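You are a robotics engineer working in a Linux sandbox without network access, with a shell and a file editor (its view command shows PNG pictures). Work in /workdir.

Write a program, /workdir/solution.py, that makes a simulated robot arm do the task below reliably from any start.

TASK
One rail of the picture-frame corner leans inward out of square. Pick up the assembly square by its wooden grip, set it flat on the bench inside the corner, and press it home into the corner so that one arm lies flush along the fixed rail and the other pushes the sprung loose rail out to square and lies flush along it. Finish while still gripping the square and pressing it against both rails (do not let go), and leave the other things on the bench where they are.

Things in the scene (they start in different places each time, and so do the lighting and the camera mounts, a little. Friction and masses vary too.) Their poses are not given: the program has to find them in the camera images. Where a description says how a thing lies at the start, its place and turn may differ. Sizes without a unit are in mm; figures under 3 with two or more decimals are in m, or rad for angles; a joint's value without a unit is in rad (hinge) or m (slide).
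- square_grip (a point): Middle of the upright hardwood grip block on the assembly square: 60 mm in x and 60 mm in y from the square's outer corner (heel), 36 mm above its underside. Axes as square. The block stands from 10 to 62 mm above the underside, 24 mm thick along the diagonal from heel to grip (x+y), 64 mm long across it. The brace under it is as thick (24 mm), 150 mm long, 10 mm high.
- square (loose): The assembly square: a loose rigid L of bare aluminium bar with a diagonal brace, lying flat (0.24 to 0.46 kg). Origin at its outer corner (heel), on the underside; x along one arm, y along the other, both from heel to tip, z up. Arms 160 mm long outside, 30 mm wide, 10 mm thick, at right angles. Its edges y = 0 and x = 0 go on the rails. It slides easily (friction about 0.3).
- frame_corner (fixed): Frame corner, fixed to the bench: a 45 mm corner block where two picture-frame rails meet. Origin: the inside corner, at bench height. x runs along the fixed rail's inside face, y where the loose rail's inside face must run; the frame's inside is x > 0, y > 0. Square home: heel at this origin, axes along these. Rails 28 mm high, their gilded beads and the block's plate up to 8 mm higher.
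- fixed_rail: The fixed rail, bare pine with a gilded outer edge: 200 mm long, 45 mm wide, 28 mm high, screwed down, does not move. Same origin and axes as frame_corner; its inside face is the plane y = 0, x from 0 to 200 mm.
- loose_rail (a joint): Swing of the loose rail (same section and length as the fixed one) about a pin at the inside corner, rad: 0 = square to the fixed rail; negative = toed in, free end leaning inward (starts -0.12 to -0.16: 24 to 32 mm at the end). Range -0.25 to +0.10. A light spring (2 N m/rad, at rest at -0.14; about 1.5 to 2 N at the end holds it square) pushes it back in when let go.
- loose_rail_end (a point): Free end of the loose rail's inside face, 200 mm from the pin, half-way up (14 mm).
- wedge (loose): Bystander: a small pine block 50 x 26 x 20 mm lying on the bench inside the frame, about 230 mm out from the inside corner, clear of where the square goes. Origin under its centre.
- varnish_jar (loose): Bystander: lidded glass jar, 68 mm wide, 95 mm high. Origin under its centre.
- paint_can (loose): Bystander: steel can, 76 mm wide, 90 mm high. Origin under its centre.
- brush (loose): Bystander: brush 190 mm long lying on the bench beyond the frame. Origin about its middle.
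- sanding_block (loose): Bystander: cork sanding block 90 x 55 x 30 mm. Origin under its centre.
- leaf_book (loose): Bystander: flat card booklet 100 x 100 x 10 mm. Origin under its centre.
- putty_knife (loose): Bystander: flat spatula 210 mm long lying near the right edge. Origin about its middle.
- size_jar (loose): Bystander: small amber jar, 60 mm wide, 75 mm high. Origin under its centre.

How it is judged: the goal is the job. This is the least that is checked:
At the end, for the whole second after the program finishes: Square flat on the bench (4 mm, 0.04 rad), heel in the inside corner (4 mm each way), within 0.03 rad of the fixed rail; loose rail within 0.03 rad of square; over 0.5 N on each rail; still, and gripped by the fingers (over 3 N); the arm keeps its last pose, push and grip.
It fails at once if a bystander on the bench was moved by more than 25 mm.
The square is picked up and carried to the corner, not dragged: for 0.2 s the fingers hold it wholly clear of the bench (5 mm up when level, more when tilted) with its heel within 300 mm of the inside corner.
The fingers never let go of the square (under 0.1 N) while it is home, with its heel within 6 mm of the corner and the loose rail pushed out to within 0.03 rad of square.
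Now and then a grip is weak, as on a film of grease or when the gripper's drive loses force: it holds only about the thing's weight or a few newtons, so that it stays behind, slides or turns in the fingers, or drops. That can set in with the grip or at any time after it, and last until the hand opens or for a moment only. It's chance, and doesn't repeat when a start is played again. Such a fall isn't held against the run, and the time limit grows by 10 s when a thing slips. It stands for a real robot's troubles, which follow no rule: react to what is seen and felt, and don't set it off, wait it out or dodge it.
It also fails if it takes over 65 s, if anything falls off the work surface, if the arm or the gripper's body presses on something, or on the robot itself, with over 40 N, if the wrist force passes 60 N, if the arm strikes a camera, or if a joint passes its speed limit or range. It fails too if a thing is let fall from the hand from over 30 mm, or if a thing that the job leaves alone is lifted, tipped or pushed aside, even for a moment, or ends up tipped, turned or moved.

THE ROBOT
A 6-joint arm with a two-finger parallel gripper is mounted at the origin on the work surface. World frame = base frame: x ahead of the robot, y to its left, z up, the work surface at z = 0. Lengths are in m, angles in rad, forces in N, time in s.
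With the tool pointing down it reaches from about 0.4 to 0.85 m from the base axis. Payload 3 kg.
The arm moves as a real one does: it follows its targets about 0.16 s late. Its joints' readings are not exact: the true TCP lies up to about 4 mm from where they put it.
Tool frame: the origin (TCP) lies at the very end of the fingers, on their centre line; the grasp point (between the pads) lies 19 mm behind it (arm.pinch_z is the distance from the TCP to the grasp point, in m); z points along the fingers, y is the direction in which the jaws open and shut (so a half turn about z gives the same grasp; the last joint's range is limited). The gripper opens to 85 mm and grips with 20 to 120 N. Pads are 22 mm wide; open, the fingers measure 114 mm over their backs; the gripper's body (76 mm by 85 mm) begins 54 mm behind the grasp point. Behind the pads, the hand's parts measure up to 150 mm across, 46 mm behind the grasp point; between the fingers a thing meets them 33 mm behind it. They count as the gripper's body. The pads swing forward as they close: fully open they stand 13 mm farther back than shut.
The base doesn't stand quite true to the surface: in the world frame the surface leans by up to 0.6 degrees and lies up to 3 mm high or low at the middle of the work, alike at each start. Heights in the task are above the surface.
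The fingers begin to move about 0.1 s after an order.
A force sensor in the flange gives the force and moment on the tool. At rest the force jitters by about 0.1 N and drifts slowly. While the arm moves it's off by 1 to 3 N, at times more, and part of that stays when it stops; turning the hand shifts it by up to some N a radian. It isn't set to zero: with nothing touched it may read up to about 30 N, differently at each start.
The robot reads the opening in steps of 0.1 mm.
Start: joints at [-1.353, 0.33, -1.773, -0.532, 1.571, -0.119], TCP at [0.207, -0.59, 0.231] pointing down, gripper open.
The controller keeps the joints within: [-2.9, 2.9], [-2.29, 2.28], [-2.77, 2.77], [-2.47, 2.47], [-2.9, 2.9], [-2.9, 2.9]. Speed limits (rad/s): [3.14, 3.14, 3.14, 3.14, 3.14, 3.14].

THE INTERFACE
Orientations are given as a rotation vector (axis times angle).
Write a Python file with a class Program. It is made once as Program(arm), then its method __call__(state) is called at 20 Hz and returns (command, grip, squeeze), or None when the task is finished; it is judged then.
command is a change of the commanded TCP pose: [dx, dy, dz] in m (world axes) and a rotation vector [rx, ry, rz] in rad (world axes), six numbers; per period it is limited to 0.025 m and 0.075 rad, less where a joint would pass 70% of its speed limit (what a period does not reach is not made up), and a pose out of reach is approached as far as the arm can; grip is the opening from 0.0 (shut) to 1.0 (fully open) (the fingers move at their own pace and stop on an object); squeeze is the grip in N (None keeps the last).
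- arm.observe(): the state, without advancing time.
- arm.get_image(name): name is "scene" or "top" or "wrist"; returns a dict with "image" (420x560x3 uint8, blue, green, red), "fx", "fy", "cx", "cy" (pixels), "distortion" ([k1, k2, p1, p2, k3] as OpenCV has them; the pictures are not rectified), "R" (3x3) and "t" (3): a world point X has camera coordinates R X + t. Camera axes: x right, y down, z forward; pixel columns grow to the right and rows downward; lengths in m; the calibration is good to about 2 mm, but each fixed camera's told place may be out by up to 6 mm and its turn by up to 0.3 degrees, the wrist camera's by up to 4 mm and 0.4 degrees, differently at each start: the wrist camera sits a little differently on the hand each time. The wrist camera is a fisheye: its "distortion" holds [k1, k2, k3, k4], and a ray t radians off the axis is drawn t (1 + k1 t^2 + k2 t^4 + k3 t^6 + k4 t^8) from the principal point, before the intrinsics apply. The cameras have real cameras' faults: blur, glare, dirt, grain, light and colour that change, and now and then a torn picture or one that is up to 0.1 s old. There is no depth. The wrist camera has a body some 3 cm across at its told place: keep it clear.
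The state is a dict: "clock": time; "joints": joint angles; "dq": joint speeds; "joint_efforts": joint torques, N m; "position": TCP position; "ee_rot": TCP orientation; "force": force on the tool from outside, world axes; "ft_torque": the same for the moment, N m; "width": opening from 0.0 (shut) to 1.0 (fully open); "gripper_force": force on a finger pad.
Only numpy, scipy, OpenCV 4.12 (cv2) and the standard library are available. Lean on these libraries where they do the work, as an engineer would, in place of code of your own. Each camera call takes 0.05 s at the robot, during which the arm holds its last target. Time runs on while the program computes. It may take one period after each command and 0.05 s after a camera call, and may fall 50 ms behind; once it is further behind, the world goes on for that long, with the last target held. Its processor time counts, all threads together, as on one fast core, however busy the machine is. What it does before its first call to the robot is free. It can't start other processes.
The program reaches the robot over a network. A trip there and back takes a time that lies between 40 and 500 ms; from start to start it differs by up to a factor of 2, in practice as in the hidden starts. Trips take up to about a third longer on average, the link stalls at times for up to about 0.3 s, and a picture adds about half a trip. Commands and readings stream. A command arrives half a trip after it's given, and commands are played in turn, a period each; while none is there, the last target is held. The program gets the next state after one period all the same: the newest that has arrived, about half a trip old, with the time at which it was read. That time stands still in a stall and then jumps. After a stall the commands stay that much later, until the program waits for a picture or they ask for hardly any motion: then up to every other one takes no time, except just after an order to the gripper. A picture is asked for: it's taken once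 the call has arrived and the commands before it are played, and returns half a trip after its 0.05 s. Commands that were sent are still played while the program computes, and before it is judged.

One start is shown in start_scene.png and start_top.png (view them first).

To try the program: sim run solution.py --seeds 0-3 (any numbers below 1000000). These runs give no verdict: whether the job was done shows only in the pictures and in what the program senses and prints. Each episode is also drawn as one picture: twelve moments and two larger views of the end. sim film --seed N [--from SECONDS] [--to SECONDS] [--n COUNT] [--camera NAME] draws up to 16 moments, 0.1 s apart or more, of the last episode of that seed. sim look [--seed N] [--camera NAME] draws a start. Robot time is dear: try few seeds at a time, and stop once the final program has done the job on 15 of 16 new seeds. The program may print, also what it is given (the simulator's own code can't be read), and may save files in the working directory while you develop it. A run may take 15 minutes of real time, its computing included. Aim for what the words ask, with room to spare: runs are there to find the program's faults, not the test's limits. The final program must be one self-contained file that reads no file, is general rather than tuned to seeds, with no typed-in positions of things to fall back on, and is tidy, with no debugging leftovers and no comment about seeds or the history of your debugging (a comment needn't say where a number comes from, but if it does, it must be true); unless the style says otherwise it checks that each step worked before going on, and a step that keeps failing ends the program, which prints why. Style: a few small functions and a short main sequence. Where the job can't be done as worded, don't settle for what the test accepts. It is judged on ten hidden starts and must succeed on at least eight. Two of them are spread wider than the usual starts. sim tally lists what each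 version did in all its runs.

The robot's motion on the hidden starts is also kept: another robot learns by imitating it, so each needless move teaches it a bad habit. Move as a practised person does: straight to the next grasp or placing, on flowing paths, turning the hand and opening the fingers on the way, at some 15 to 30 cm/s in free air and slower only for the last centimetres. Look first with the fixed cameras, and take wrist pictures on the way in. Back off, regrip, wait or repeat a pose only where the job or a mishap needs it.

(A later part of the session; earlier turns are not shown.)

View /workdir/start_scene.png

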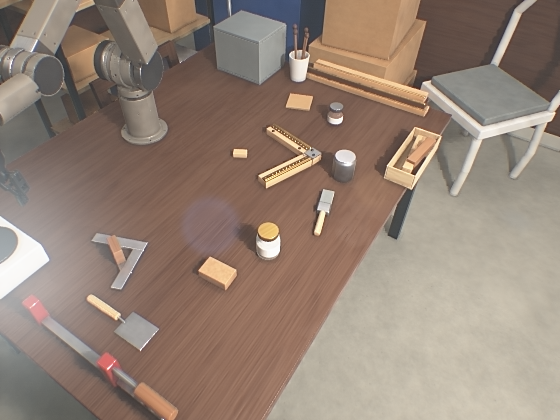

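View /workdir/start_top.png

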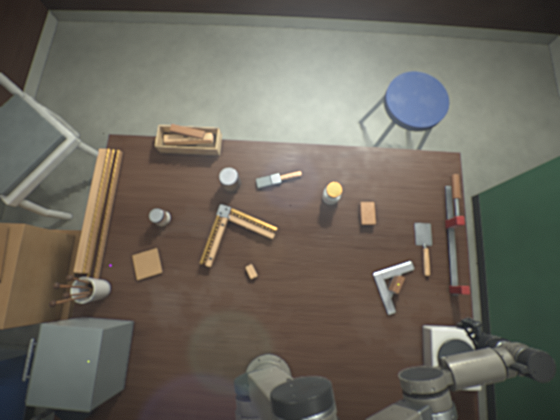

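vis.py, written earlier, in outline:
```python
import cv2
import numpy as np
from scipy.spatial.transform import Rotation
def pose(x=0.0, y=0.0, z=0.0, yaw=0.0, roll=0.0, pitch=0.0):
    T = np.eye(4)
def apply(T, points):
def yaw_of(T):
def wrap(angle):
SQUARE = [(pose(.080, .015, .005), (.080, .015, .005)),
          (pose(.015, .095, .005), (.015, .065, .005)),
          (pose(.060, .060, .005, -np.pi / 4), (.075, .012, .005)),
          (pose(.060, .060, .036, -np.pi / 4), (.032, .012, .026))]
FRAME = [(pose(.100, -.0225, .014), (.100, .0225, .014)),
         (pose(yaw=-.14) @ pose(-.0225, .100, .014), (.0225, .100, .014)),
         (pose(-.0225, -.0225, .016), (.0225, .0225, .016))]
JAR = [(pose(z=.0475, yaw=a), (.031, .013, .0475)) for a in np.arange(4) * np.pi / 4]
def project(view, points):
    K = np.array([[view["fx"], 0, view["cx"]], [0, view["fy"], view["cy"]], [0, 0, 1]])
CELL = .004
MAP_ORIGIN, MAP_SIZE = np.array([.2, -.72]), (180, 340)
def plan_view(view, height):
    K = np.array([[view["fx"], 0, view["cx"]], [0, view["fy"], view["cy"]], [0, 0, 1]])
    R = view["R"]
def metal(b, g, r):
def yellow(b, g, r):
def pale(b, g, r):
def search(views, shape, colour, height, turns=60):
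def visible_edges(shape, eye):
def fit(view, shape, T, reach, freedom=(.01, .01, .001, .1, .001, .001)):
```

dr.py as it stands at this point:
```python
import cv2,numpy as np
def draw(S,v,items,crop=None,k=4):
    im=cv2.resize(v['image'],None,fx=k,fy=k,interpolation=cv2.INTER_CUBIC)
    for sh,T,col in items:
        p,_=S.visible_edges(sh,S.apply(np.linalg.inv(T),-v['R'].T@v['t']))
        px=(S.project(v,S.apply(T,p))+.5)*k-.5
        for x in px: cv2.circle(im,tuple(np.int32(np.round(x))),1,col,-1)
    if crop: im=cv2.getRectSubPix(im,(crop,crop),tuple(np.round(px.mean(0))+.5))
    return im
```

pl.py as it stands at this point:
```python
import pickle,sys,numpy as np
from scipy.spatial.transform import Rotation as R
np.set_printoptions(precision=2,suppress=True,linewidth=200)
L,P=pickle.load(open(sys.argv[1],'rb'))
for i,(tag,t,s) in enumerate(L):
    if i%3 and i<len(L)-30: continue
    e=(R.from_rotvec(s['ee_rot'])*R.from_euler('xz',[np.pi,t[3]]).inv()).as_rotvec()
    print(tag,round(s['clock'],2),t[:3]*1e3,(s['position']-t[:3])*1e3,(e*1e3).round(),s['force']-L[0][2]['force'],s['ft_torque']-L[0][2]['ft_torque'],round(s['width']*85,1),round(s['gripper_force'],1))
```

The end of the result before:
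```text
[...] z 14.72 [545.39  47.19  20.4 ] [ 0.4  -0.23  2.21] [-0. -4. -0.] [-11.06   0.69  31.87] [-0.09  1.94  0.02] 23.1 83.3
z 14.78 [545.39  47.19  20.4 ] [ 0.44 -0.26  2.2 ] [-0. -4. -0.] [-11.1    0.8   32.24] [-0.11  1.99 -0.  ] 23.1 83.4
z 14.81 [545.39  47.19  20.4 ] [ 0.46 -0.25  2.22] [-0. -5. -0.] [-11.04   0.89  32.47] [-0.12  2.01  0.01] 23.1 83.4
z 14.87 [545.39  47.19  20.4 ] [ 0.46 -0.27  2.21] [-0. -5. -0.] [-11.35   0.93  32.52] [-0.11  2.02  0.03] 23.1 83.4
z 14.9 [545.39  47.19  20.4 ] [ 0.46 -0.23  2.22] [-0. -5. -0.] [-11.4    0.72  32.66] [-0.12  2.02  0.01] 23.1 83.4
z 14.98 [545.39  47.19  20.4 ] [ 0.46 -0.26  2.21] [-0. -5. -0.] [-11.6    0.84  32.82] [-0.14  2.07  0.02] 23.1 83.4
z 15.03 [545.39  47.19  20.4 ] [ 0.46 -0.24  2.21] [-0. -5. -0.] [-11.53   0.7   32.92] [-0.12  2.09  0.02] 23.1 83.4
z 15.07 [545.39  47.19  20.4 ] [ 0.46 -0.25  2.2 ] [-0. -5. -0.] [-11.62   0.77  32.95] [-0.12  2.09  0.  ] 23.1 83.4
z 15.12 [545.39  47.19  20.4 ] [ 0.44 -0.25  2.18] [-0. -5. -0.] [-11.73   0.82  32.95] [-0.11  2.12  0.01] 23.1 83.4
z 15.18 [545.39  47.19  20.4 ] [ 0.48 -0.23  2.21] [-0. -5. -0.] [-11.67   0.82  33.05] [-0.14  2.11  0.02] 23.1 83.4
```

```bash
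cd /workdir; cat > t2.py <<'E'
from vis import *
import vis,pickle,time
from dr import draw
np.set_printoptions(precision=4,suppress=True)
L,P=pickle.load(open('d/p_512440.pkl','rb'))
V=P[:2]
S=fit(V[0],SQUARE,search(V,SQUARE,metal,.01)[1],3)[1]
F=fit(V[0],FRAME,search(V,FRAME,pale,.02)[1],3)[1]
m=np.ones((420,560),'f4');cv2.fillConvexPoly(m,np.int32([(140,255),(420,255),(560,320),(560,420),(0,420),(0,320)]),0)
vec=lambda T:np.r_[T[:3,3],Rotation.from_matrix(T[:3,:3]).as_euler('zyx')]
o=[]
for i in (2,3,4,5,6,9):
    v=P[i];v['clear']=m;st=v['st']
    H=pose(*st['position'],yaw_of(Rotation.from_rotvec(st['ee_rot']).as_matrix()))
    print(i,'eye',apply(np.linalg.inv(H),-v['R'].T@v['t']))
    T=S if i<4 else H@pose(z=-.022,yaw=np.pi*1.25)@pose(-.06,-.06)
    f,U=fit(v,SQUARE,T,10,(.01,.01,.004,.1,.01,.01));print(f,vec(U),vec(np.linalg.inv(T)@U));it=[(SQUARE,U,(0,255,0))]
    if i>4:
        f,U=fit(v,FRAME,F,10,(.01,.01,.003,.01,.001,.001));print('  F',f,vec(U));it.append((FRAME,U,(255,0,0)))
    o.append(cv2.resize(draw(vis,v,it,k=2),(840,630),interpolation=cv2.INTER_AREA))
cv2.imwrite('a.png',np.vstack([np.hstack(o[i:i+2]) for i in(0,2,4)]))
cv2.imwrite('b.png',cv2.resize(P[9]['image'][:330,:420],None,fx=3,fy=3,interpolation=cv2.INTER_CUBIC))
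E
python3 t2.py
```

View /workdir/a.png

View /workdir/b.png

```text
2 eye [0.0713 0.002  0.1457]
0.9238095238095239 [ 0.5304 -0.3186  0.0031  1.6318  0.0007 -0.0014] [-0.0004 -0.002   0.0031 -0.0115  0.0014  0.0008]
3 eye [0.065  0.0005 0.1426]
0.9252336448598131 [ 0.5306 -0.3183  0.0023  1.6367  0.0014 -0.0016] [-0.0001 -0.0022  0.0023 -0.0066  0.0015  0.0015]
4 eye [0.065  0.0005 0.143 ]
0.875 [ 0.5292 -0.3162  0.002   1.6428  0.0006 -0.0005] [ 0.0028 -0.0005  0.0019 -0.0004  0.0004  0.0006]
5 eye [ 0.0679 -0.0046  0.1429]
0.8405797101449275 [ 0.6137  0.0831  0.0718  2.851   0.0009 -0.0016] [ 0.0023  0.0049  0.0032 -0.0201 -0.0005  0.0018]
  F 0.8133333333333334 [ 0.6613  0.0993  0.0016  2.8972 -0.     -0.    ]
6 eye [0.065  0.0007 0.143 ]
0.855072463768116 [ 0.6167  0.0911  0.0713  2.8781  0.0015 -0.0026] [ 0.0025 -0.001   0.0028 -0.0021 -0.0008  0.0029]
  F 0.84 [ 0.6612  0.099   0.0017  2.8965 -0.     -0.    ]
9 eye [0.065  0.0008 0.1431]
0.8873239436619719 [ 0.6167  0.0906  0.0108  2.8789  0.0002 -0.0009] [ 0.0025 -0.0005  0.0022 -0.0014  0.0001  0.0009]
  F 0.7264150943396226 [ 0.6626  0.1011 -0.0023  2.8957 -0.     -0.    ]
```

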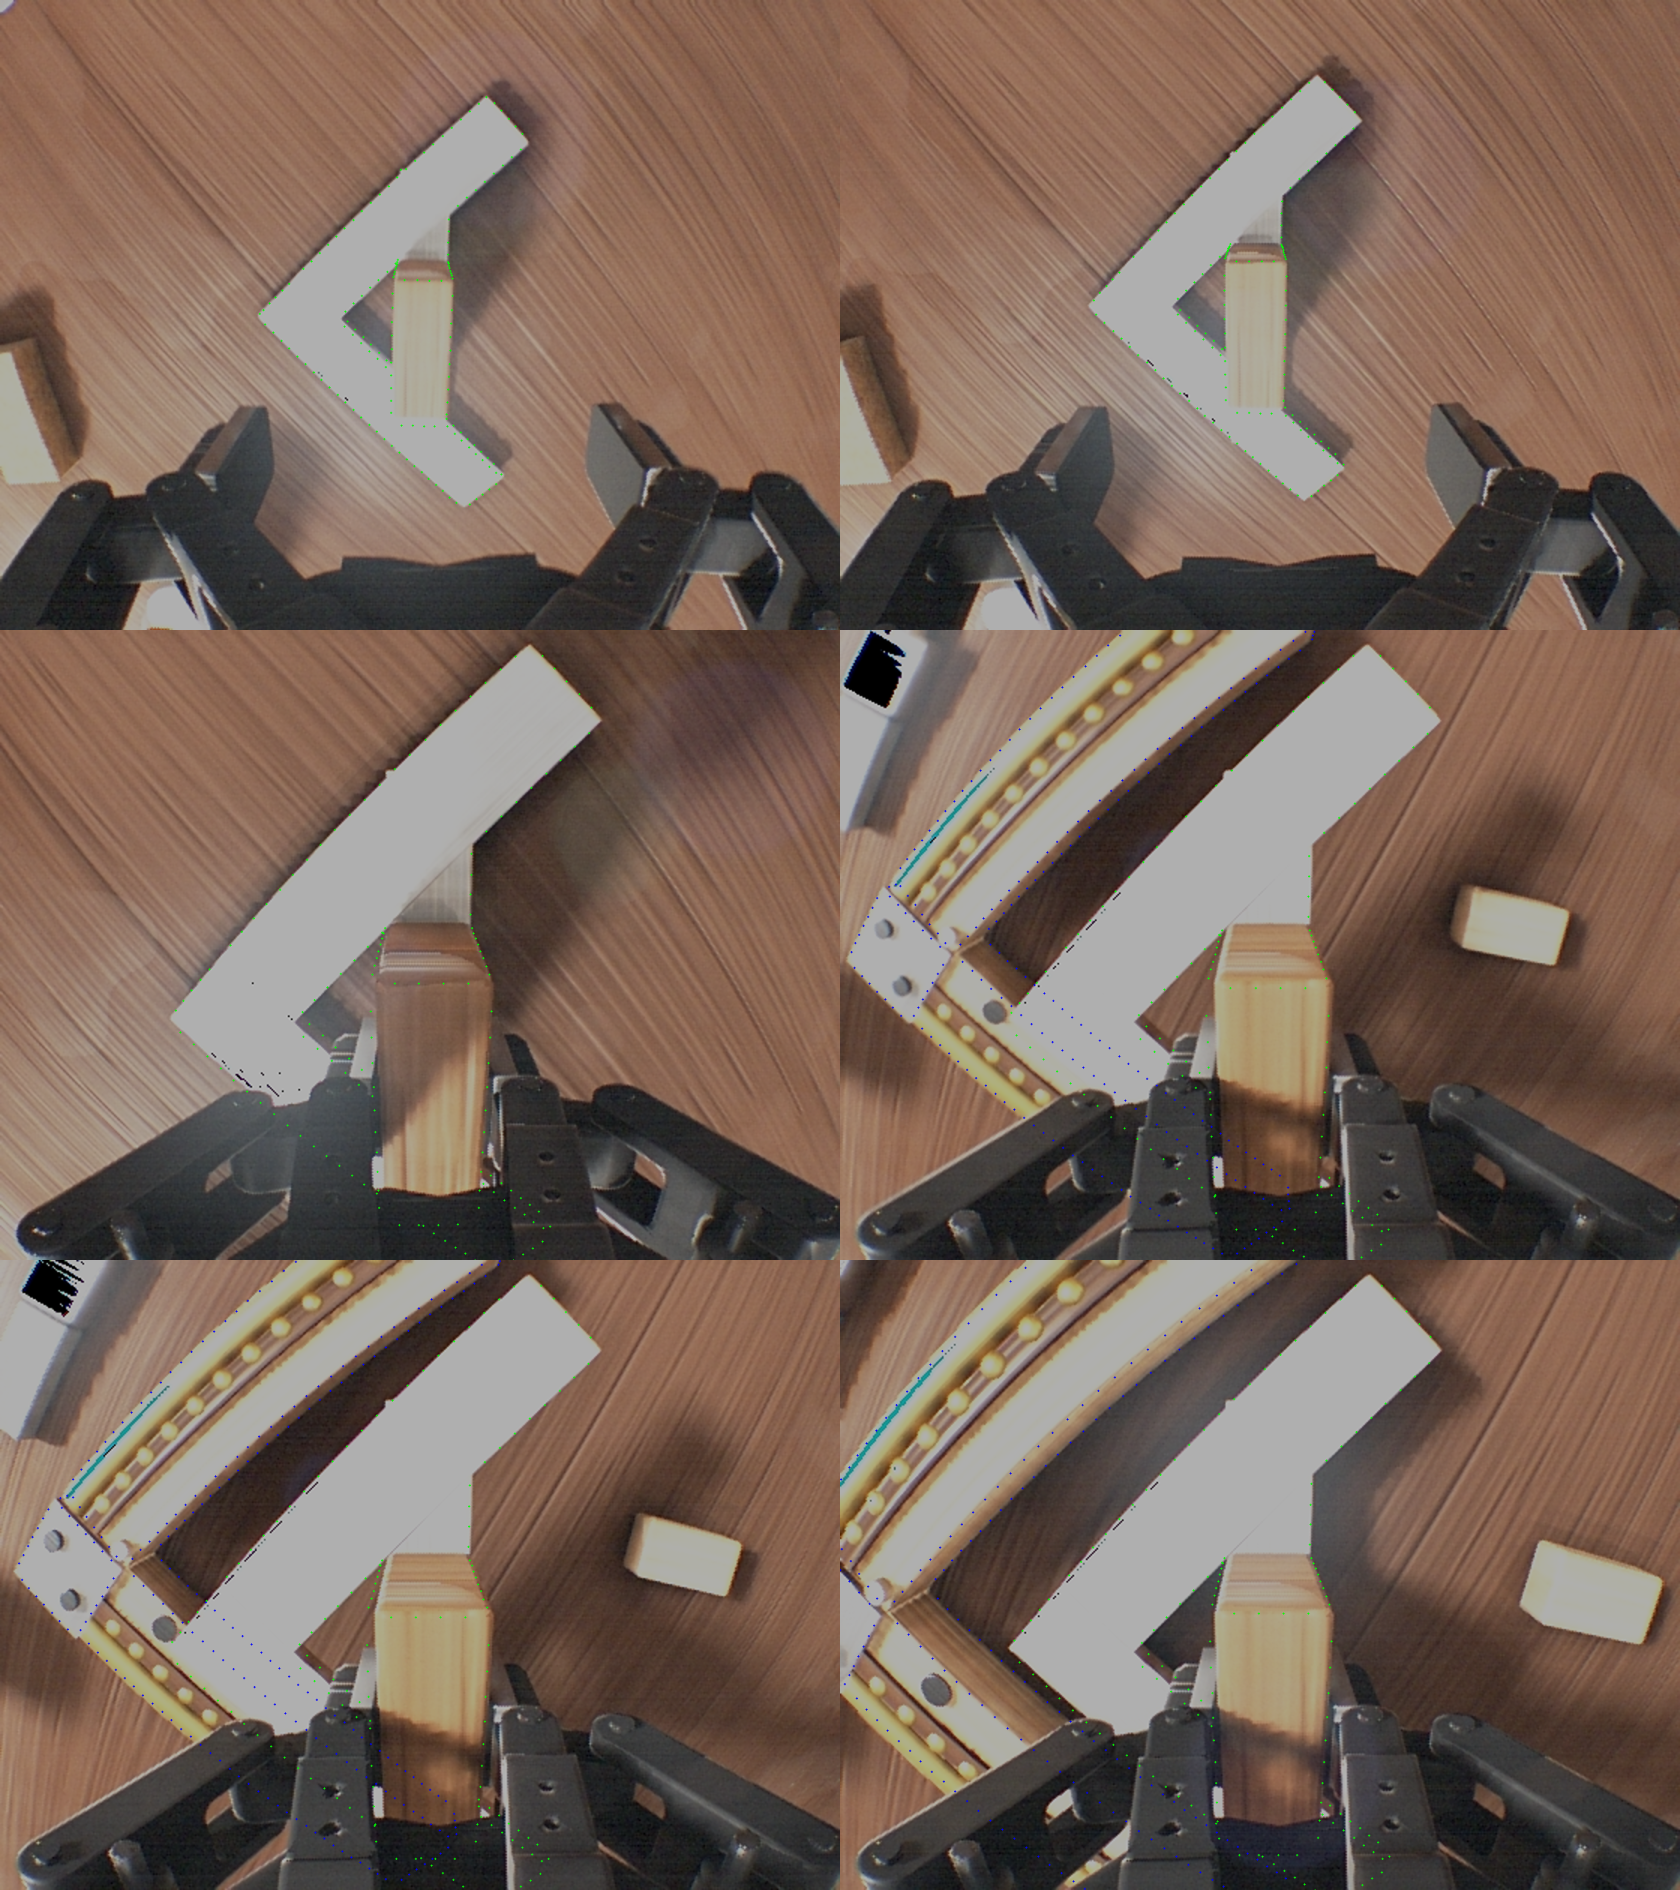

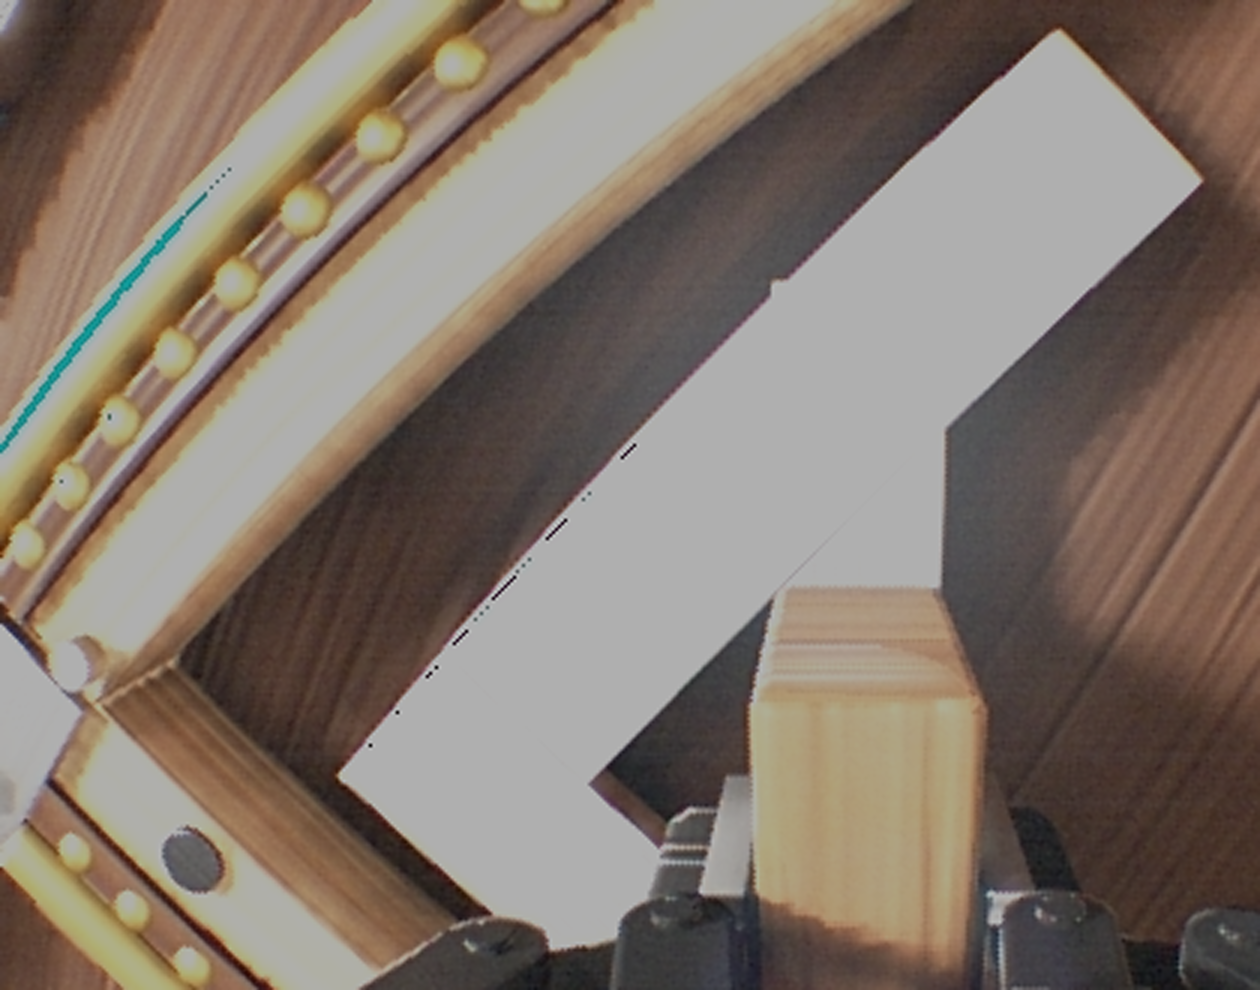

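```bash
cd /workdir; cat > t3.py <<'E'
import pickle,numpy as np,cv2
from vis import *
L,P=pickle.load(open('d/p_512440.pkl','rb'))
q=np.array([s['joints'] for _,_,s in L]);p=np.array([s['position'] for _,_,s in L])
r=p[:,0]*np.cos(q[:,0])+p[:,1]*np.sin(q[:,0]);print((-p[:,0]*np.sin(q[:,0])+p[:,1]*np.cos(q[:,0]))[::60])
def B(q2,q3): return np.c_[np.ones_like(q2),np.exp(1j*q2),np.exp(1j*(q2-q3))]
w=np.exp(1j*(q[:,1]-q[:,2]+q[:,3]))
A=np.c_[B(q[:,1],q[:,2]),w];c,res=np.linalg.lstsq(A,p[:,2]+1j*r,rcond=None)[:2];print(c,res)
from scipy.optimize import fsolve
for z in(.02,.1,.15):
  for R in(.3,.35,.4,.45):
    f=lambda x:(lambda e:[e.real,e.imag])((B(x[:1],x[1:])@c[:3])[0]+1j*c[3]-z-1j*np.sqrt(R*R-.074**2))
    x=fsolve(f,[.2,-2.2]);print(z,R,x,1.571-x[0]+x[1])
F=pose(.6612,.099,.0,2.885);o=[]
for i in(6,9):
    X,Y=np.meshgrid(np.arange(-.06,.1,.0002),np.arange(-.06,.1,.0002))
    uv=project(P[i],apply(F,np.c_[X.ravel(),Y.ravel(),X.ravel()*0+.031])).reshape(*X.shape,2).astype('f4')
    o.append(cv2.remap(P[i]['image'],uv,None,cv2.INTER_CUBIC))
cv2.imwrite('a.png',np.hstack(o))
E
python3 t3.py
```

View /workdir/a.png

```text
[0.07419095 0.07420708 0.07419605 0.07418314]
[0.27552-1.50198911e-09j 0.3619 +2.49422705e-11j 0.31484+1.97830641e-12j
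 0.23202+2.26900000e-01j] [1.56500899e-18]
0.02 0.3 [ 2.72582983 -3.27587093] -4.430700757897961
0.02 0.35 [ 0.82960559 -2.83365522] -2.0922608101634674
0.02 0.4 [ 0.69365734 -2.6731434 ] -1.7958007436909433
0.02 0.45 [ 0.65923902 -2.51353486] -1.6017738753508945
0.1 0.3 [ 0.01767697 -2.95698357] -1.40366053183968
0.1 0.35 [ 0.12192595 -2.80830111] -1.3592270534108393
0.1 0.4 [ 0.20771634 -2.6557449 ] -1.2924612436937526
0.1 0.45 [ 0.28916016 -2.50006096] -1.2182211203444155
0.15 0.3 [-0.47848307 -2.82240492] -0.7729218469762311
0.15 0.35 [-0.21983293 -2.71759886] -0.9267659289891097
0.15 0.4 [-0.04491123 -2.58822971] -0.9723184824640583
0.15 0.45 [ 0.0909825  -2.44598219] -0.9659646889525833
```

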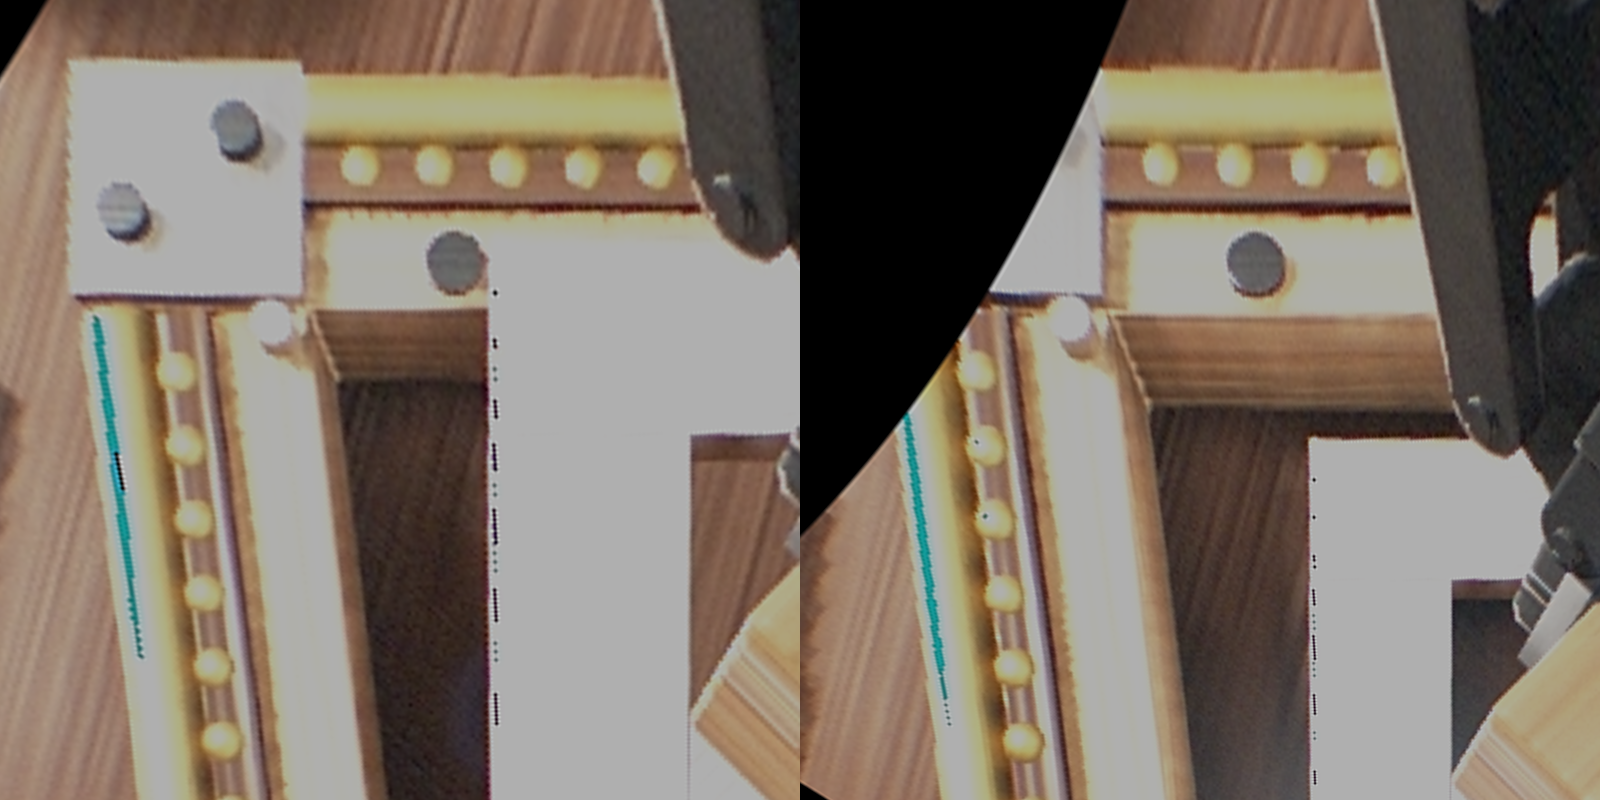

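```bash
cd /workdir; cat > solution.py <<'E'
"""Pick up the assembly square and press it home into the picture-frame corner.

The fixed cameras find the things, a wrist picture on each way in refines them,
and the force sensor guides the setting down and the press.
"""
import cv2
import numpy as np
from scipy.ndimage import convolve1d
from scipy.spatial.transform import Rotation

inv, norm = np.linalg.inv, np.linalg.norm


class Mishap(Exception):
    """A step did not work."""


# ---------------------------------------------------------------- geometry

def pose(x=0.0, y=0.0, z=0.0, yaw=0.0, pitch=0.0, roll=0.0):
    T = np.eye(4)
    T[:3, :3] = Rotation.from_euler("zyx", [yaw, pitch, roll]).as_matrix()
    T[:3, 3] = x, y, z
    return T


def coords(T, yaw_near=0.0):
    """The inverse of pose(), with the yaw within half a turn of yaw_near."""
    yaw, pitch, roll = Rotation.from_matrix(T[:3, :3]).as_euler("zyx")
    return np.array([*T[:3, 3], yaw_near + (yaw - yaw_near + np.pi) % (2 * np.pi) - np.pi, pitch, roll])


def apply(T, points):
    return points @ T[:3, :3].T + T[:3, 3]


def tilt(T):
    return norm(T[:2, 2])


def frame_shape(swing):
    """Corner block, then each rail with the moulding along its outer edge."""
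    loose = pose(yaw=swing)
    return [(pose(-.0225, -.0225, .016), (.0225, .0225, .016)),
            (pose(.1, -.0225, .014), (.1, .0225, .014)),
            (pose(.1, -.033, .0295), (.1, .012, .0015)),
            (loose @ pose(-.0225, .1, .014), (.0225, .1, .014)),
            (loose @ pose(-.033, .1, .0295), (.012, .1, .0015))]


# A shape is a list of boxes: (pose of the centre, half sizes).
SQUARE = [(pose(.080, .015, .005), (.080, .015, .005)),
          (pose(.015, .095, .005), (.015, .065, .005)),
          (pose(.060, .060, .005, -np.pi / 4), (.075, .012, .005)),
          (pose(.060, .060, .036, -np.pi / 4), (.032, .012, .026))]
JAR = [(pose(z=.0475, yaw=k * np.pi / 4), (.031, .013, .0475)) for k in range(4)]
REST_SWING = -.14

# A hand pose is the TCP's with z turned up. There are two ways to hold the grip block.
GRASPS = [pose(.060, .060, .020, yaw) for yaw in (-np.pi / 4, 3 * np.pi / 4)]
LANDING = pose(.036, .012)  # where the square is set down, clear of the toed-in rail
OPENING, SQUEEZE = .7, 80
PERIOD, SPEED, TURN_RATE = .05, .27, 1.4
PRESS = np.array([8., 8., 3.])  # N from the loose rail, the fixed rail and the bench
STIFFNESS = np.array([9e3, 9e3, 25e3])  # N/m of the arm against them
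CELL, PLAN_ORIGIN, PLAN_SIZE = .004, np.array([.2, -.72]), (180, 340)  # grid over the work area


# ------------------------------------------------------------------ vision

def lens(view):
    K = np.array([[view["fx"], 0, view["cx"]], [0, view["fy"], view["cy"]], [0, 0, 1]])
    return (cv2.fisheye if len(view["distortion"]) == 4 else cv2), K, view["distortion"]


def project(view, points):
    model, K, distortion = lens(view)
    rays = apply(view["from_world"], points).reshape(-1, 1, 3)
    return model.projectPoints(rays, np.zeros(3), np.zeros(3), K, distortion)[0].reshape(-1, 2)


def corners(T, size):
    return apply(T, np.array([(x, y, z) for x in (-1, 1) for y in (-1, 1) for z in (-1, 1)]) * size)


def plan_view(view, height):
    """The plane at this height seen from above: log of blue, green and red over the bench's."""
    model, K, distortion = lens(view)
    cell_to_ray = (view["from_world"] @ pose(*PLAN_ORIGIN, height))[:3, [0, 1, 3]] * [CELL, CELL, 1]
    maps = model.initUndistortRectifyMap(K, distortion, inv(cell_to_ray), np.eye(3), PLAN_SIZE, cv2.CV_32FC1)
    plan = cv2.remap(cv2.GaussianBlur(view["image"], (3, 3), 0), *maps, cv2.INTER_LINEAR)
    seen = cv2.remap(view["clear"], *maps, cv2.INTER_NEAREST) > 0
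    plan[~seen] = np.median(plan[seen], axis=0)
    return cv2.split(np.log((np.float32(plan) + 10) / (np.float32(cv2.medianBlur(plan, 51)) + 10)))


def metal(b, g, r):
    return np.clip((b - r) / .15, 0, 1) * np.clip(b / .3, 0, 1)


def pine(b, g, r):
    return np.clip(np.minimum(g, r + .15) / .35, 0, 1)


def yellow(b, g, r):
    return np.clip((g - b) / .2, 0, 1) * np.clip(g / .3, 0, 1)


def search(views, shape, colour, height, turns=60):
    """Match the shape's footprint all over the bench: (score up to 1, rough pose)."""
    evidence = np.mean([colour(*plan_view(view, height)) for view in views], axis=0)
    matches = []
    for yaw in np.arange(turns) * 2 * np.pi / turns:
        inside = np.zeros((121, 121), np.float32)
        for T, size in shape:
            outline = np.int32(corners(pose(yaw=yaw) @ T, size)[:, :2] / CELL + 60.5)
            cv2.fillConvexPoly(inside, cv2.convexHull(outline), 1)
        rim = cv2.dilate(inside, np.ones((9, 9))) - inside
        template = inside / inside.sum() - rim / rim.sum()
        _, score, _, cell = cv2.minMaxLoc(cv2.filter2D(evidence, -1, template, borderType=cv2.BORDER_CONSTANT))
        matches.append((score, pose(*PLAN_ORIGIN + CELL * np.array(cell), yaw=yaw)))
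    return max(matches, key=lambda match: match[0])


def visible_edges(shape, eye):
    """Points on the shape's edges that can be seen from the eye, and the edges' directions."""
    points, directions = [], []
    for T, size in shape:
        for axis in range(3):
            along = np.linspace(-1, 1, 3 + int(size[axis] / .003))[1:-1]
            unit = np.roll([(s, a, b) for s in along for a in (-1, 1) for b in (-1, 1)], axis, axis=1)
            points.append(apply(T, unit * size))
            directions.append(np.tile(T[:3, axis], (len(unit), 1)))
    points, directions = np.vstack(points), np.vstack(directions)
    hidden, owners = False, 0
    for T, size in shape:
        start, end, size = apply(inv(T), points), apply(inv(T), eye), np.array(size)
        cuts = np.array([(side * (size - 1e-4) - start) / (end - start + 1e-12) for side in (-1, 1)])
        hidden |= cuts.max(0).min(1) > np.maximum(cuts.min(0).max(1), 0)
        owners += np.all(np.abs(start) < size + 1e-4, axis=1)
    keep = ~hidden & (owners == 1)
    return points[keep], directions[keep]


def fit(view, shape, T, reach, play):
    """Pull the shape's edges onto the picture's, from about `reach` pixels away.

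    `play` is the doubt in (place, height, yaw, tilt, swing of the part at y > 0).
    Returns the share of the edges that were found, the pose and the change of swing.
    """
    image = cv2.GaussianBlur(np.sqrt(np.float32(view["image"])), (0, 0), .8)
    points, directions = visible_edges(shape, inv(view["from_world"] @ T)[:3, 3])
    swing = np.cross([0, 0, 1], points) * (points[:, 1:2] > .001)
    q, prior = np.zeros(7), np.diag((np.repeat(play, [2, 1, 1, 2, 1]) + 1e-6) ** -2)

    def drawn(q, shift=0):
        return project(view, apply(T @ pose(*q[:6]), points + q[6] * swing + shift))

    for width in np.geomspace(reach, 1, 4):
        pixels = drawn(q)
        normals = (drawn(q, directions * 1e-4) - pixels)[:, ::-1] * [1, -1]
        normals /= norm(normals, axis=1, keepdims=True)
        J = np.column_stack([np.sum((drawn(q + dq) - pixels) * normals, 1) / 1e-5 for dq in np.eye(7) * 1e-5])
        offsets = np.arange(-2 * width - 3, 2 * width + 3, .5)
        grid = np.float32(pixels[:, None] + offsets[:, None] * normals[:, None])
        profile = cv2.remap(image, grid, None, cv2.INTER_LINEAR, borderMode=cv2.BORDER_REPLICATE)
        clear = cv2.remap(view["clear"], grid, None, cv2.INTER_NEAREST)
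        contrast = np.sum(np.gradient(profile, .5, axis=1) ** 2, axis=2) * clear
        contrast /= contrast.max(1, keepdims=True) + .1
        dq = np.zeros(7)
        for _ in range(8):
            pull = contrast ** 2 * np.exp(-.5 * ((offsets - (J @ dq)[:, None]) / width) ** 2)
            found, shift = pull.max(1), pull @ offsets / (pull.sum(1) + 1e-9)
            weighted = J.T * found / (10 * width)
            dq = np.linalg.solve(weighted @ J + prior, weighted @ shift - prior @ q)
        q += dq
    return np.sum(found > .2) / max(clear[:, len(offsets) // 2].sum(), 50), T @ pose(*q[:6]), q[6]


def locate(name, views, shape, colour, height):
    """Find a thing on the bench and average the cameras that show it: (pose, change of swing)."""
    for chosen in [views] + [[view] for view in views]:
        score, rough = search(chosen, shape, colour, height)
        fits = [fit(view, shape, rough, 3, (.02, 0, .2, 0, 0 if shape is SQUARE else .03)) for view in views]
        good = [[*coords(inv(rough) @ T), swing] for share, T, swing in fits if share > .55]
        if score > .35 and good:
            mean = np.mean(good, axis=0)
            return rough @ pose(*mean[:4]), mean[6]
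    raise Mishap(f"the {name} is not seen")


def hide(view, shape, T):
    """Leave the pixels that this shape covers out of later fits."""
    for box, size in shape:
        outline = np.int32(project(view, corners(T @ box, np.add(size, .004))))
        cv2.fillConvexPoly(view["clear"], cv2.convexHull(outline), 0)


# ------------------------------------------------------------------- robot

class Program:
    """Every step is a generator that yields one hand target, as coords(), per period."""

    def __init__(self, arm):
        self.arm, self.state = arm, arm.observe()
        self.targets, self.forces = [coords(self.hand())], []
        self.grip, self.fresh = 1.0, True
        self.frame = self.swing = self.jar = self.mount = self.square = self.grasp = self.tare = None
        self.steps = self.run()

    def __call__(self, state):
        self.fresh, self.state = state["clock"] > self.state["clock"], state
        self.forces.append(state["force"])
        target = next(self.steps, None)
        if target is None:
            return None
        turn = Rotation.from_matrix((pose(*target) @ inv(pose(*self.target)))[:3, :3]).as_rotvec()
        command = np.r_[(target - self.target)[:3], turn]
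        self.targets.append(target)
        return command, self.grip, SQUEEZE

    @property
    def target(self):
        return self.targets[-1]

    def hand(self):
        T = pose(*self.state["position"])
        T[:3, :3] = Rotation.from_rotvec(self.state["ee_rot"]).as_matrix() * [1, -1, -1]
        return T

    def load(self):
        """Force on the square since it last hung free, in the frame's axes."""
        return (self.state["force"] - self.tare) @ self.frame[:3, :3]

    def look(self, name):
        view = dict(self.arm.get_image(name))
        view["from_world"] = np.vstack([np.column_stack([view["R"], view["t"]]), [0, 0, 0, 1]])
        view["clear"] = np.ones(view["image"].shape[:2], np.float32)
        if name == "wrist":
            fingers = np.int32([(140, 258), (420, 258), (560, 320), (560, 420), (0, 420), (0, 320)])
            cv2.fillConvexPoly(view["clear"], fingers, 0)
        return view

    def wait(self, seconds):
        yield from [self.target] * round(seconds / PERIOD)

    def move(self, *legs):
        """Flow through (goal, speed) legs with rounded corners, keeping away from the base."""
        path = [self.target]
        for goal, speed in legs:
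            way = goal - path[-1]
            periods = int(max(norm(way[:3]) / speed, norm(way[3:]) / TURN_RATE) / PERIOD) + 1
            leg = np.linspace(path[-1], goal, periods + 1)
            radius = norm(leg[:, :2], axis=1)
            least = np.linspace(min(radius[0], .42), min(radius[-1], .42), periods + 1)
            leg[:, :2] *= np.maximum(least / radius, 1)[:, None]
            path.extend(leg[1:])
        window = np.hanning(11)[1:-1]
        yield from convolve1d(np.pad(path, ((3, 4), (0, 0)), "edge"), window / window.sum(), axis=0, mode="nearest")

    def in_fingers(self):
        return self.grip == 0 and self.state["width"] > .2

    def holding(self, motion):
        """Pass a motion on for as long as the square stays in the fingers and strikes nothing."""
        start = self.state["force"]
        for target in motion:
            if not self.in_fingers():
                raise Mishap("the square slipped out of the fingers")
            if norm(self.state["force"] - start) > 35:
                raise Mishap("the square ran into something")
            self.square = pose(*coords(self.hand() @ inv(self.grasp)) * [1, 1, 0, 1, 0, 0])
            yield target

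    def check_hold(self):
        """Measure how the square sits in the hand. Returns the wrist picture and the square's pose in it."""
        for _ in range(2):
            view = self.look("wrist")
            hand = inv(view["from_world"]) @ self.mount
            share, square, _ = fit(view, SQUARE, hand @ inv(self.grasp), 12, (.01, .01, .05, .05, 0))
            if share > .6 and tilt(square) < .03 and self.state["gripper_force"] > SQUEEZE / 4:
                self.grasp = inv(pose(*coords(square)[:4])) @ pose(*coords(hand)[:4])
                return view, square
        raise Mishap("the square is loose or askew in the fingers")

    def comply(self, wanted):
        """The step, in the frame's axes, towards the wanted load, allowing for the arm's delay."""
        pending = (self.target - np.mean(self.targets[-12:-3], axis=0))[:3] @ self.frame[:3, :3]
        return np.clip(.5 * ((self.load() - wanted) / STIFFNESS - pending), -.0005, .001) * self.fresh

    def nudged(self, step):
        return self.target + np.r_[self.frame[:3, :3] @ step, 0, 0, 0]

    # --------------------------------------------------------------- steps

    def survey(self):
        """Find the square with the fixed cameras and, the first time, the frame and the tall jar."""
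        views = [self.look("top"), self.look("scene")]
        if self.frame is None:
            self.mount = self.look("wrist")["from_world"] @ self.hand()
            self.frame, swing = locate("frame", views, frame_shape(REST_SWING), pine, .02)
            self.swing = REST_SWING + swing
            score, jar = search(views, JAR, yellow, .095, turns=1)
            self.jar = jar[:2, 3] if score > .55 else None
        self.square, _ = locate("square", views, SQUARE, metal, .01)

    def choose_grasp(self):
        """The grasp that takes least turning and keeps the last joint in range up to the corner."""
        turn, options = coords(inv(self.square) @ self.frame)[3], []
        for grasp in GRASPS:
            ends = (self.square @ grasp, self.frame @ grasp)
            base = [np.arctan2(T[1, 3], T[0, 3]) - np.arcsin(.074 / norm(T[:2, 3])) for T in ends]
            yaw = coords(ends[0], base[0])[3]
            excess = max(abs(base[0] - yaw), abs(base[1] - yaw - turn), 2.7)
            options.append((excess, abs(yaw - self.target[3]), yaw, grasp))
        return min(options, key=lambda option: option[:2])[2:]

    def approach(self):
        """Bring the hand above the grip block and refine the square's pose from there."""
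        yaw, self.grasp = self.choose_grasp()
        self.grip = OPENING
        yield from self.move((coords(pose(z=.10) @ self.square @ self.grasp, yaw), SPEED))
        yield from self.wait(.1)
        view, play = self.look("wrist"), (.02, .01, .2, .05, 0)
        share, square, _ = fit(view, SQUARE, self.square, 10, play)
        if share < .75:
            share, square, _ = fit(view, SQUARE, search([view], SQUARE, metal, .01)[1], 10, play)
        if share < .6:
            self.square = None
            raise Mishap("the square is not under the hand")
        self.square = square if tilt(square) > .06 else pose(*coords(square) * [1, 1, 0, 1, 0, 0])

    def pick(self):
        yaw, self.grasp = self.choose_grasp()
        above, near, at = (coords(self.square @ self.grasp @ pose(z=z), yaw) for z in (.065, .02, 0))
        yield from self.move((above, .18), (near, .18), (at, .08))
        self.grip = 0.0
        for _ in range(30):
            yield self.target
            if self.state["gripper_force"] > SQUEEZE / 2 and .24 < self.state["width"] < .31:
                return
        self.grip = OPENING
        raise Mishap("the fingers got no firm hold of the grip block")

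    def carry(self):
        """Lift the square over the rails, or over the jar if that may be in the way, to the corner."""
        start = self.target
        end = coords(self.frame @ LANDING @ self.grasp, start[3])
        jar_near = self.jar is None or norm(np.linspace(start, end)[:, :2] - self.jar, axis=1).min() < .17
        up = np.array([0, 0, 1, 0, 0, 0])
        clear, top = (.115, .125) if jar_near else (.05, .075)
        yield from self.holding(self.move((start + clear * up, .18), (.85 * start + .15 * end + top * up, SPEED),
                                          (end + max(clear, .065) * up, SPEED), (end + .05 * up, .18)))
        yield from self.holding(self.wait(.15))

    def aim(self):
        """Measure the square and the corner in one wrist picture, so that the camera's errors cancel."""
        for _ in range(2):
            view, square = self.check_hold()
            hide(view, SQUARE, square)
            share, frame, _ = fit(view, frame_shape(self.swing), self.frame, 12, (.02, .003, .003, 0, .003))
            if share > .5:
                self.frame = frame
                return
        raise Mishap("the corner is not under the hand")

    def set_down(self, goal):
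        """Lower the hand, slowing towards the goal, until the square is felt to bear."""
        yield self.target
        self.tare = self.state["force"]
        while self.load()[2] < 3:
            way = goal - self.target
            if way[2] > .015:
                raise Mishap("the bench was not felt")
            way[2] = -np.clip(3 * (-way[2] - .002), .004, .1) * PERIOD * self.fresh
            yield self.target + way * [.25, .25, 1, .25, .25, .25]

    def press_home(self):
        """Slide along the bench to the corner, then let the forces from both rails settle."""
        home = (self.frame @ pose(.002, .001) @ self.grasp)[:3, 3]
        if self.state["position"][2] - home[2] > .012:
            raise Mishap("the square came down on something")
        sliding, settled = np.array([True, True, False]), 0
        for period in range(160):
            way = (home - self.target[:3]) @ self.frame[:3, :3]
            sliding &= (way < -.0005) & (self.load() < PRESS + 4)
            slide = np.maximum(.15 * way, -min(.005 * period, .05) * PERIOD)
            yield self.nudged(np.where(sliding, slide, self.comply(PRESS)))
            settled = settled + 1 if np.all(np.abs(self.load() - PRESS) < 2) and not sliding.any() else 0
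            if settled >= 8:
                return
        raise Mishap("the square does not bear on both rails")

    def check_home(self):
        error = coords(inv(self.frame) @ self.check_hold()[1])
        if np.abs(error[:2]).max() > .004 or abs(error[3]) > .02:
            raise Mishap("the square is not home in the corner")

    def recover(self):
        """Leave the square lying on the bench, out of the corner, and the open hand above it."""
        if self.in_fingers():
            heel = coords(inv(self.frame) @ self.hand() @ inv(self.grasp))
            if heel[2] > .008:
                yield from self.set_down(self.target - [0, 0, heel[2] - .03, 0, 0, 0])
            elif norm(heel[:2]) < .02:
                yield from self.move((self.nudged([.025, .025, .001]), .06))
        if self.grip < 1:
            self.grip = OPENING
            yield from self.wait(.4)
        if self.target[2] < .09:
            yield from self.move((self.nudged([0, 0, .11 - self.target[2]]), .18))

    def run(self):
        for attempt in range(4):
            try:
                if attempt:
                    yield from self.recover()
                if self.square is None:
                    self.survey()
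                yield from self.approach()
                yield from self.pick()
                yield from self.carry()
                self.aim()
                yield from self.holding(self.set_down(coords(self.frame @ LANDING @ self.grasp, self.target[3])))
                yield from self.holding(self.press_home())
                self.check_home()
                print("The square is home and pressed against both rails.")
                return
            except Mishap as why:
                print(f"Attempt {attempt + 1} failed: {why}.")
        print("Giving up.")
E
cat > hook.py <<'E'

# ---- development wrapper
import pickle as _pk
np.set_printoptions(precision=1,suppress=True,linewidth=200)
_fit=fit
def fit(view,shape,T,reach,play):
    r=_fit(view,shape,T,reach,play)
    view.setdefault('fits',[]).append((shape,T,reach,play,r))
    if len(view['distortion'])==4: print('  fit','sq' if shape is SQUARE else 'fr',round(float(r[0]),2),coords(inv(T)@r[1])*1e3,round(r[2]*1e3,1))
    return r
_P=Program
class Program(_P):
    def __init__(s,arm):
        super().__init__(arm); s.log=[]; s.pics=[]; s.tag=''
    def look(s,n):
        v=super().look(n); s.pics.append(v); return v
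    def save(s): _pk.dump((s.log,s.pics),open('/workdir/d/r_%d.pkl'%s.id,'wb'))
    def __call__(s,st):
        r=super().__call__(st)
        if not s.log: s.id=int(abs(s.pics[0]['t'][0])*1e7); print('id',s.id,'swing',s.swing)
        g=s.steps.gi_yieldfrom; tag='end' if g is None else g.__name__
        if tag=='holding': tag=g.gi_frame.f_locals['motion'].__name__
        ld=s.load() if s.tare is not None else np.zeros(3)
        heel=coords(inv(s.frame)@s.hand()@inv(s.grasp))*1e3 if s.grasp is not None else None
        if tag!=s.tag and tag=='set_down': s.m0=st['ft_torque']
        if tag!=s.tag and tag in('press_home','end','recover'): print(' ',tag,round(st['clock'],1),heel,ld,'z',round(st['position'][2]*1e3,1),'Mz',round((st['ft_torque']-getattr(s,'m0',0))[2],2),'g',round(st['gripper_force']),round(st['width']*85,1))
        s.tag=tag
        s.log.append((tag,s.target,st,ld,heel))
        if r is None or norm(st['force']-s.forces[0])>45: s.save()
        return r
E
cat > go.sh <<'E'
cat solution.py hook.py $2 > dev.py; sim run dev.py --seeds $1 > out.txt
python3 - <<'P'
import re,os
t=open('out.txt').read()
for s,i in re.findall(r'seed (\d+): .*?id (\d+)',t,re.S):
    if os.path.exists(f'd/r_{i}.pkl'): os.replace(f'd/r_{i}.pkl',f'd/r{s}.pkl')
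print(re.sub(r'\n  peaks \(.*?\)|  printed:\n','',t))
P
E
cat > pl.py <<'E'
import pickle,sys,numpy as np
np.set_printoptions(precision=2,suppress=True,linewidth=200)
L,P=pickle.load(open(f'd/r{sys.argv[1]}.pkl','rb'))
a,b,k=map(float,sys.argv[2:5])
for i,(tag,t,s,ld,heel) in enumerate(L):
    if i%k==0 and a<=s['clock']<=b: print(tag,round(s['clock'],2),(t[:3]*1e3).round(1),heel[:4].round(1),ld.round(1),s['force'].round(1),round(s['ft_torque'][2],2),round(s['width']*85,1),round(s['gripper_force'],1))
E
bash go.sh 0-2; python3 pl.py 0 4 30 2
```

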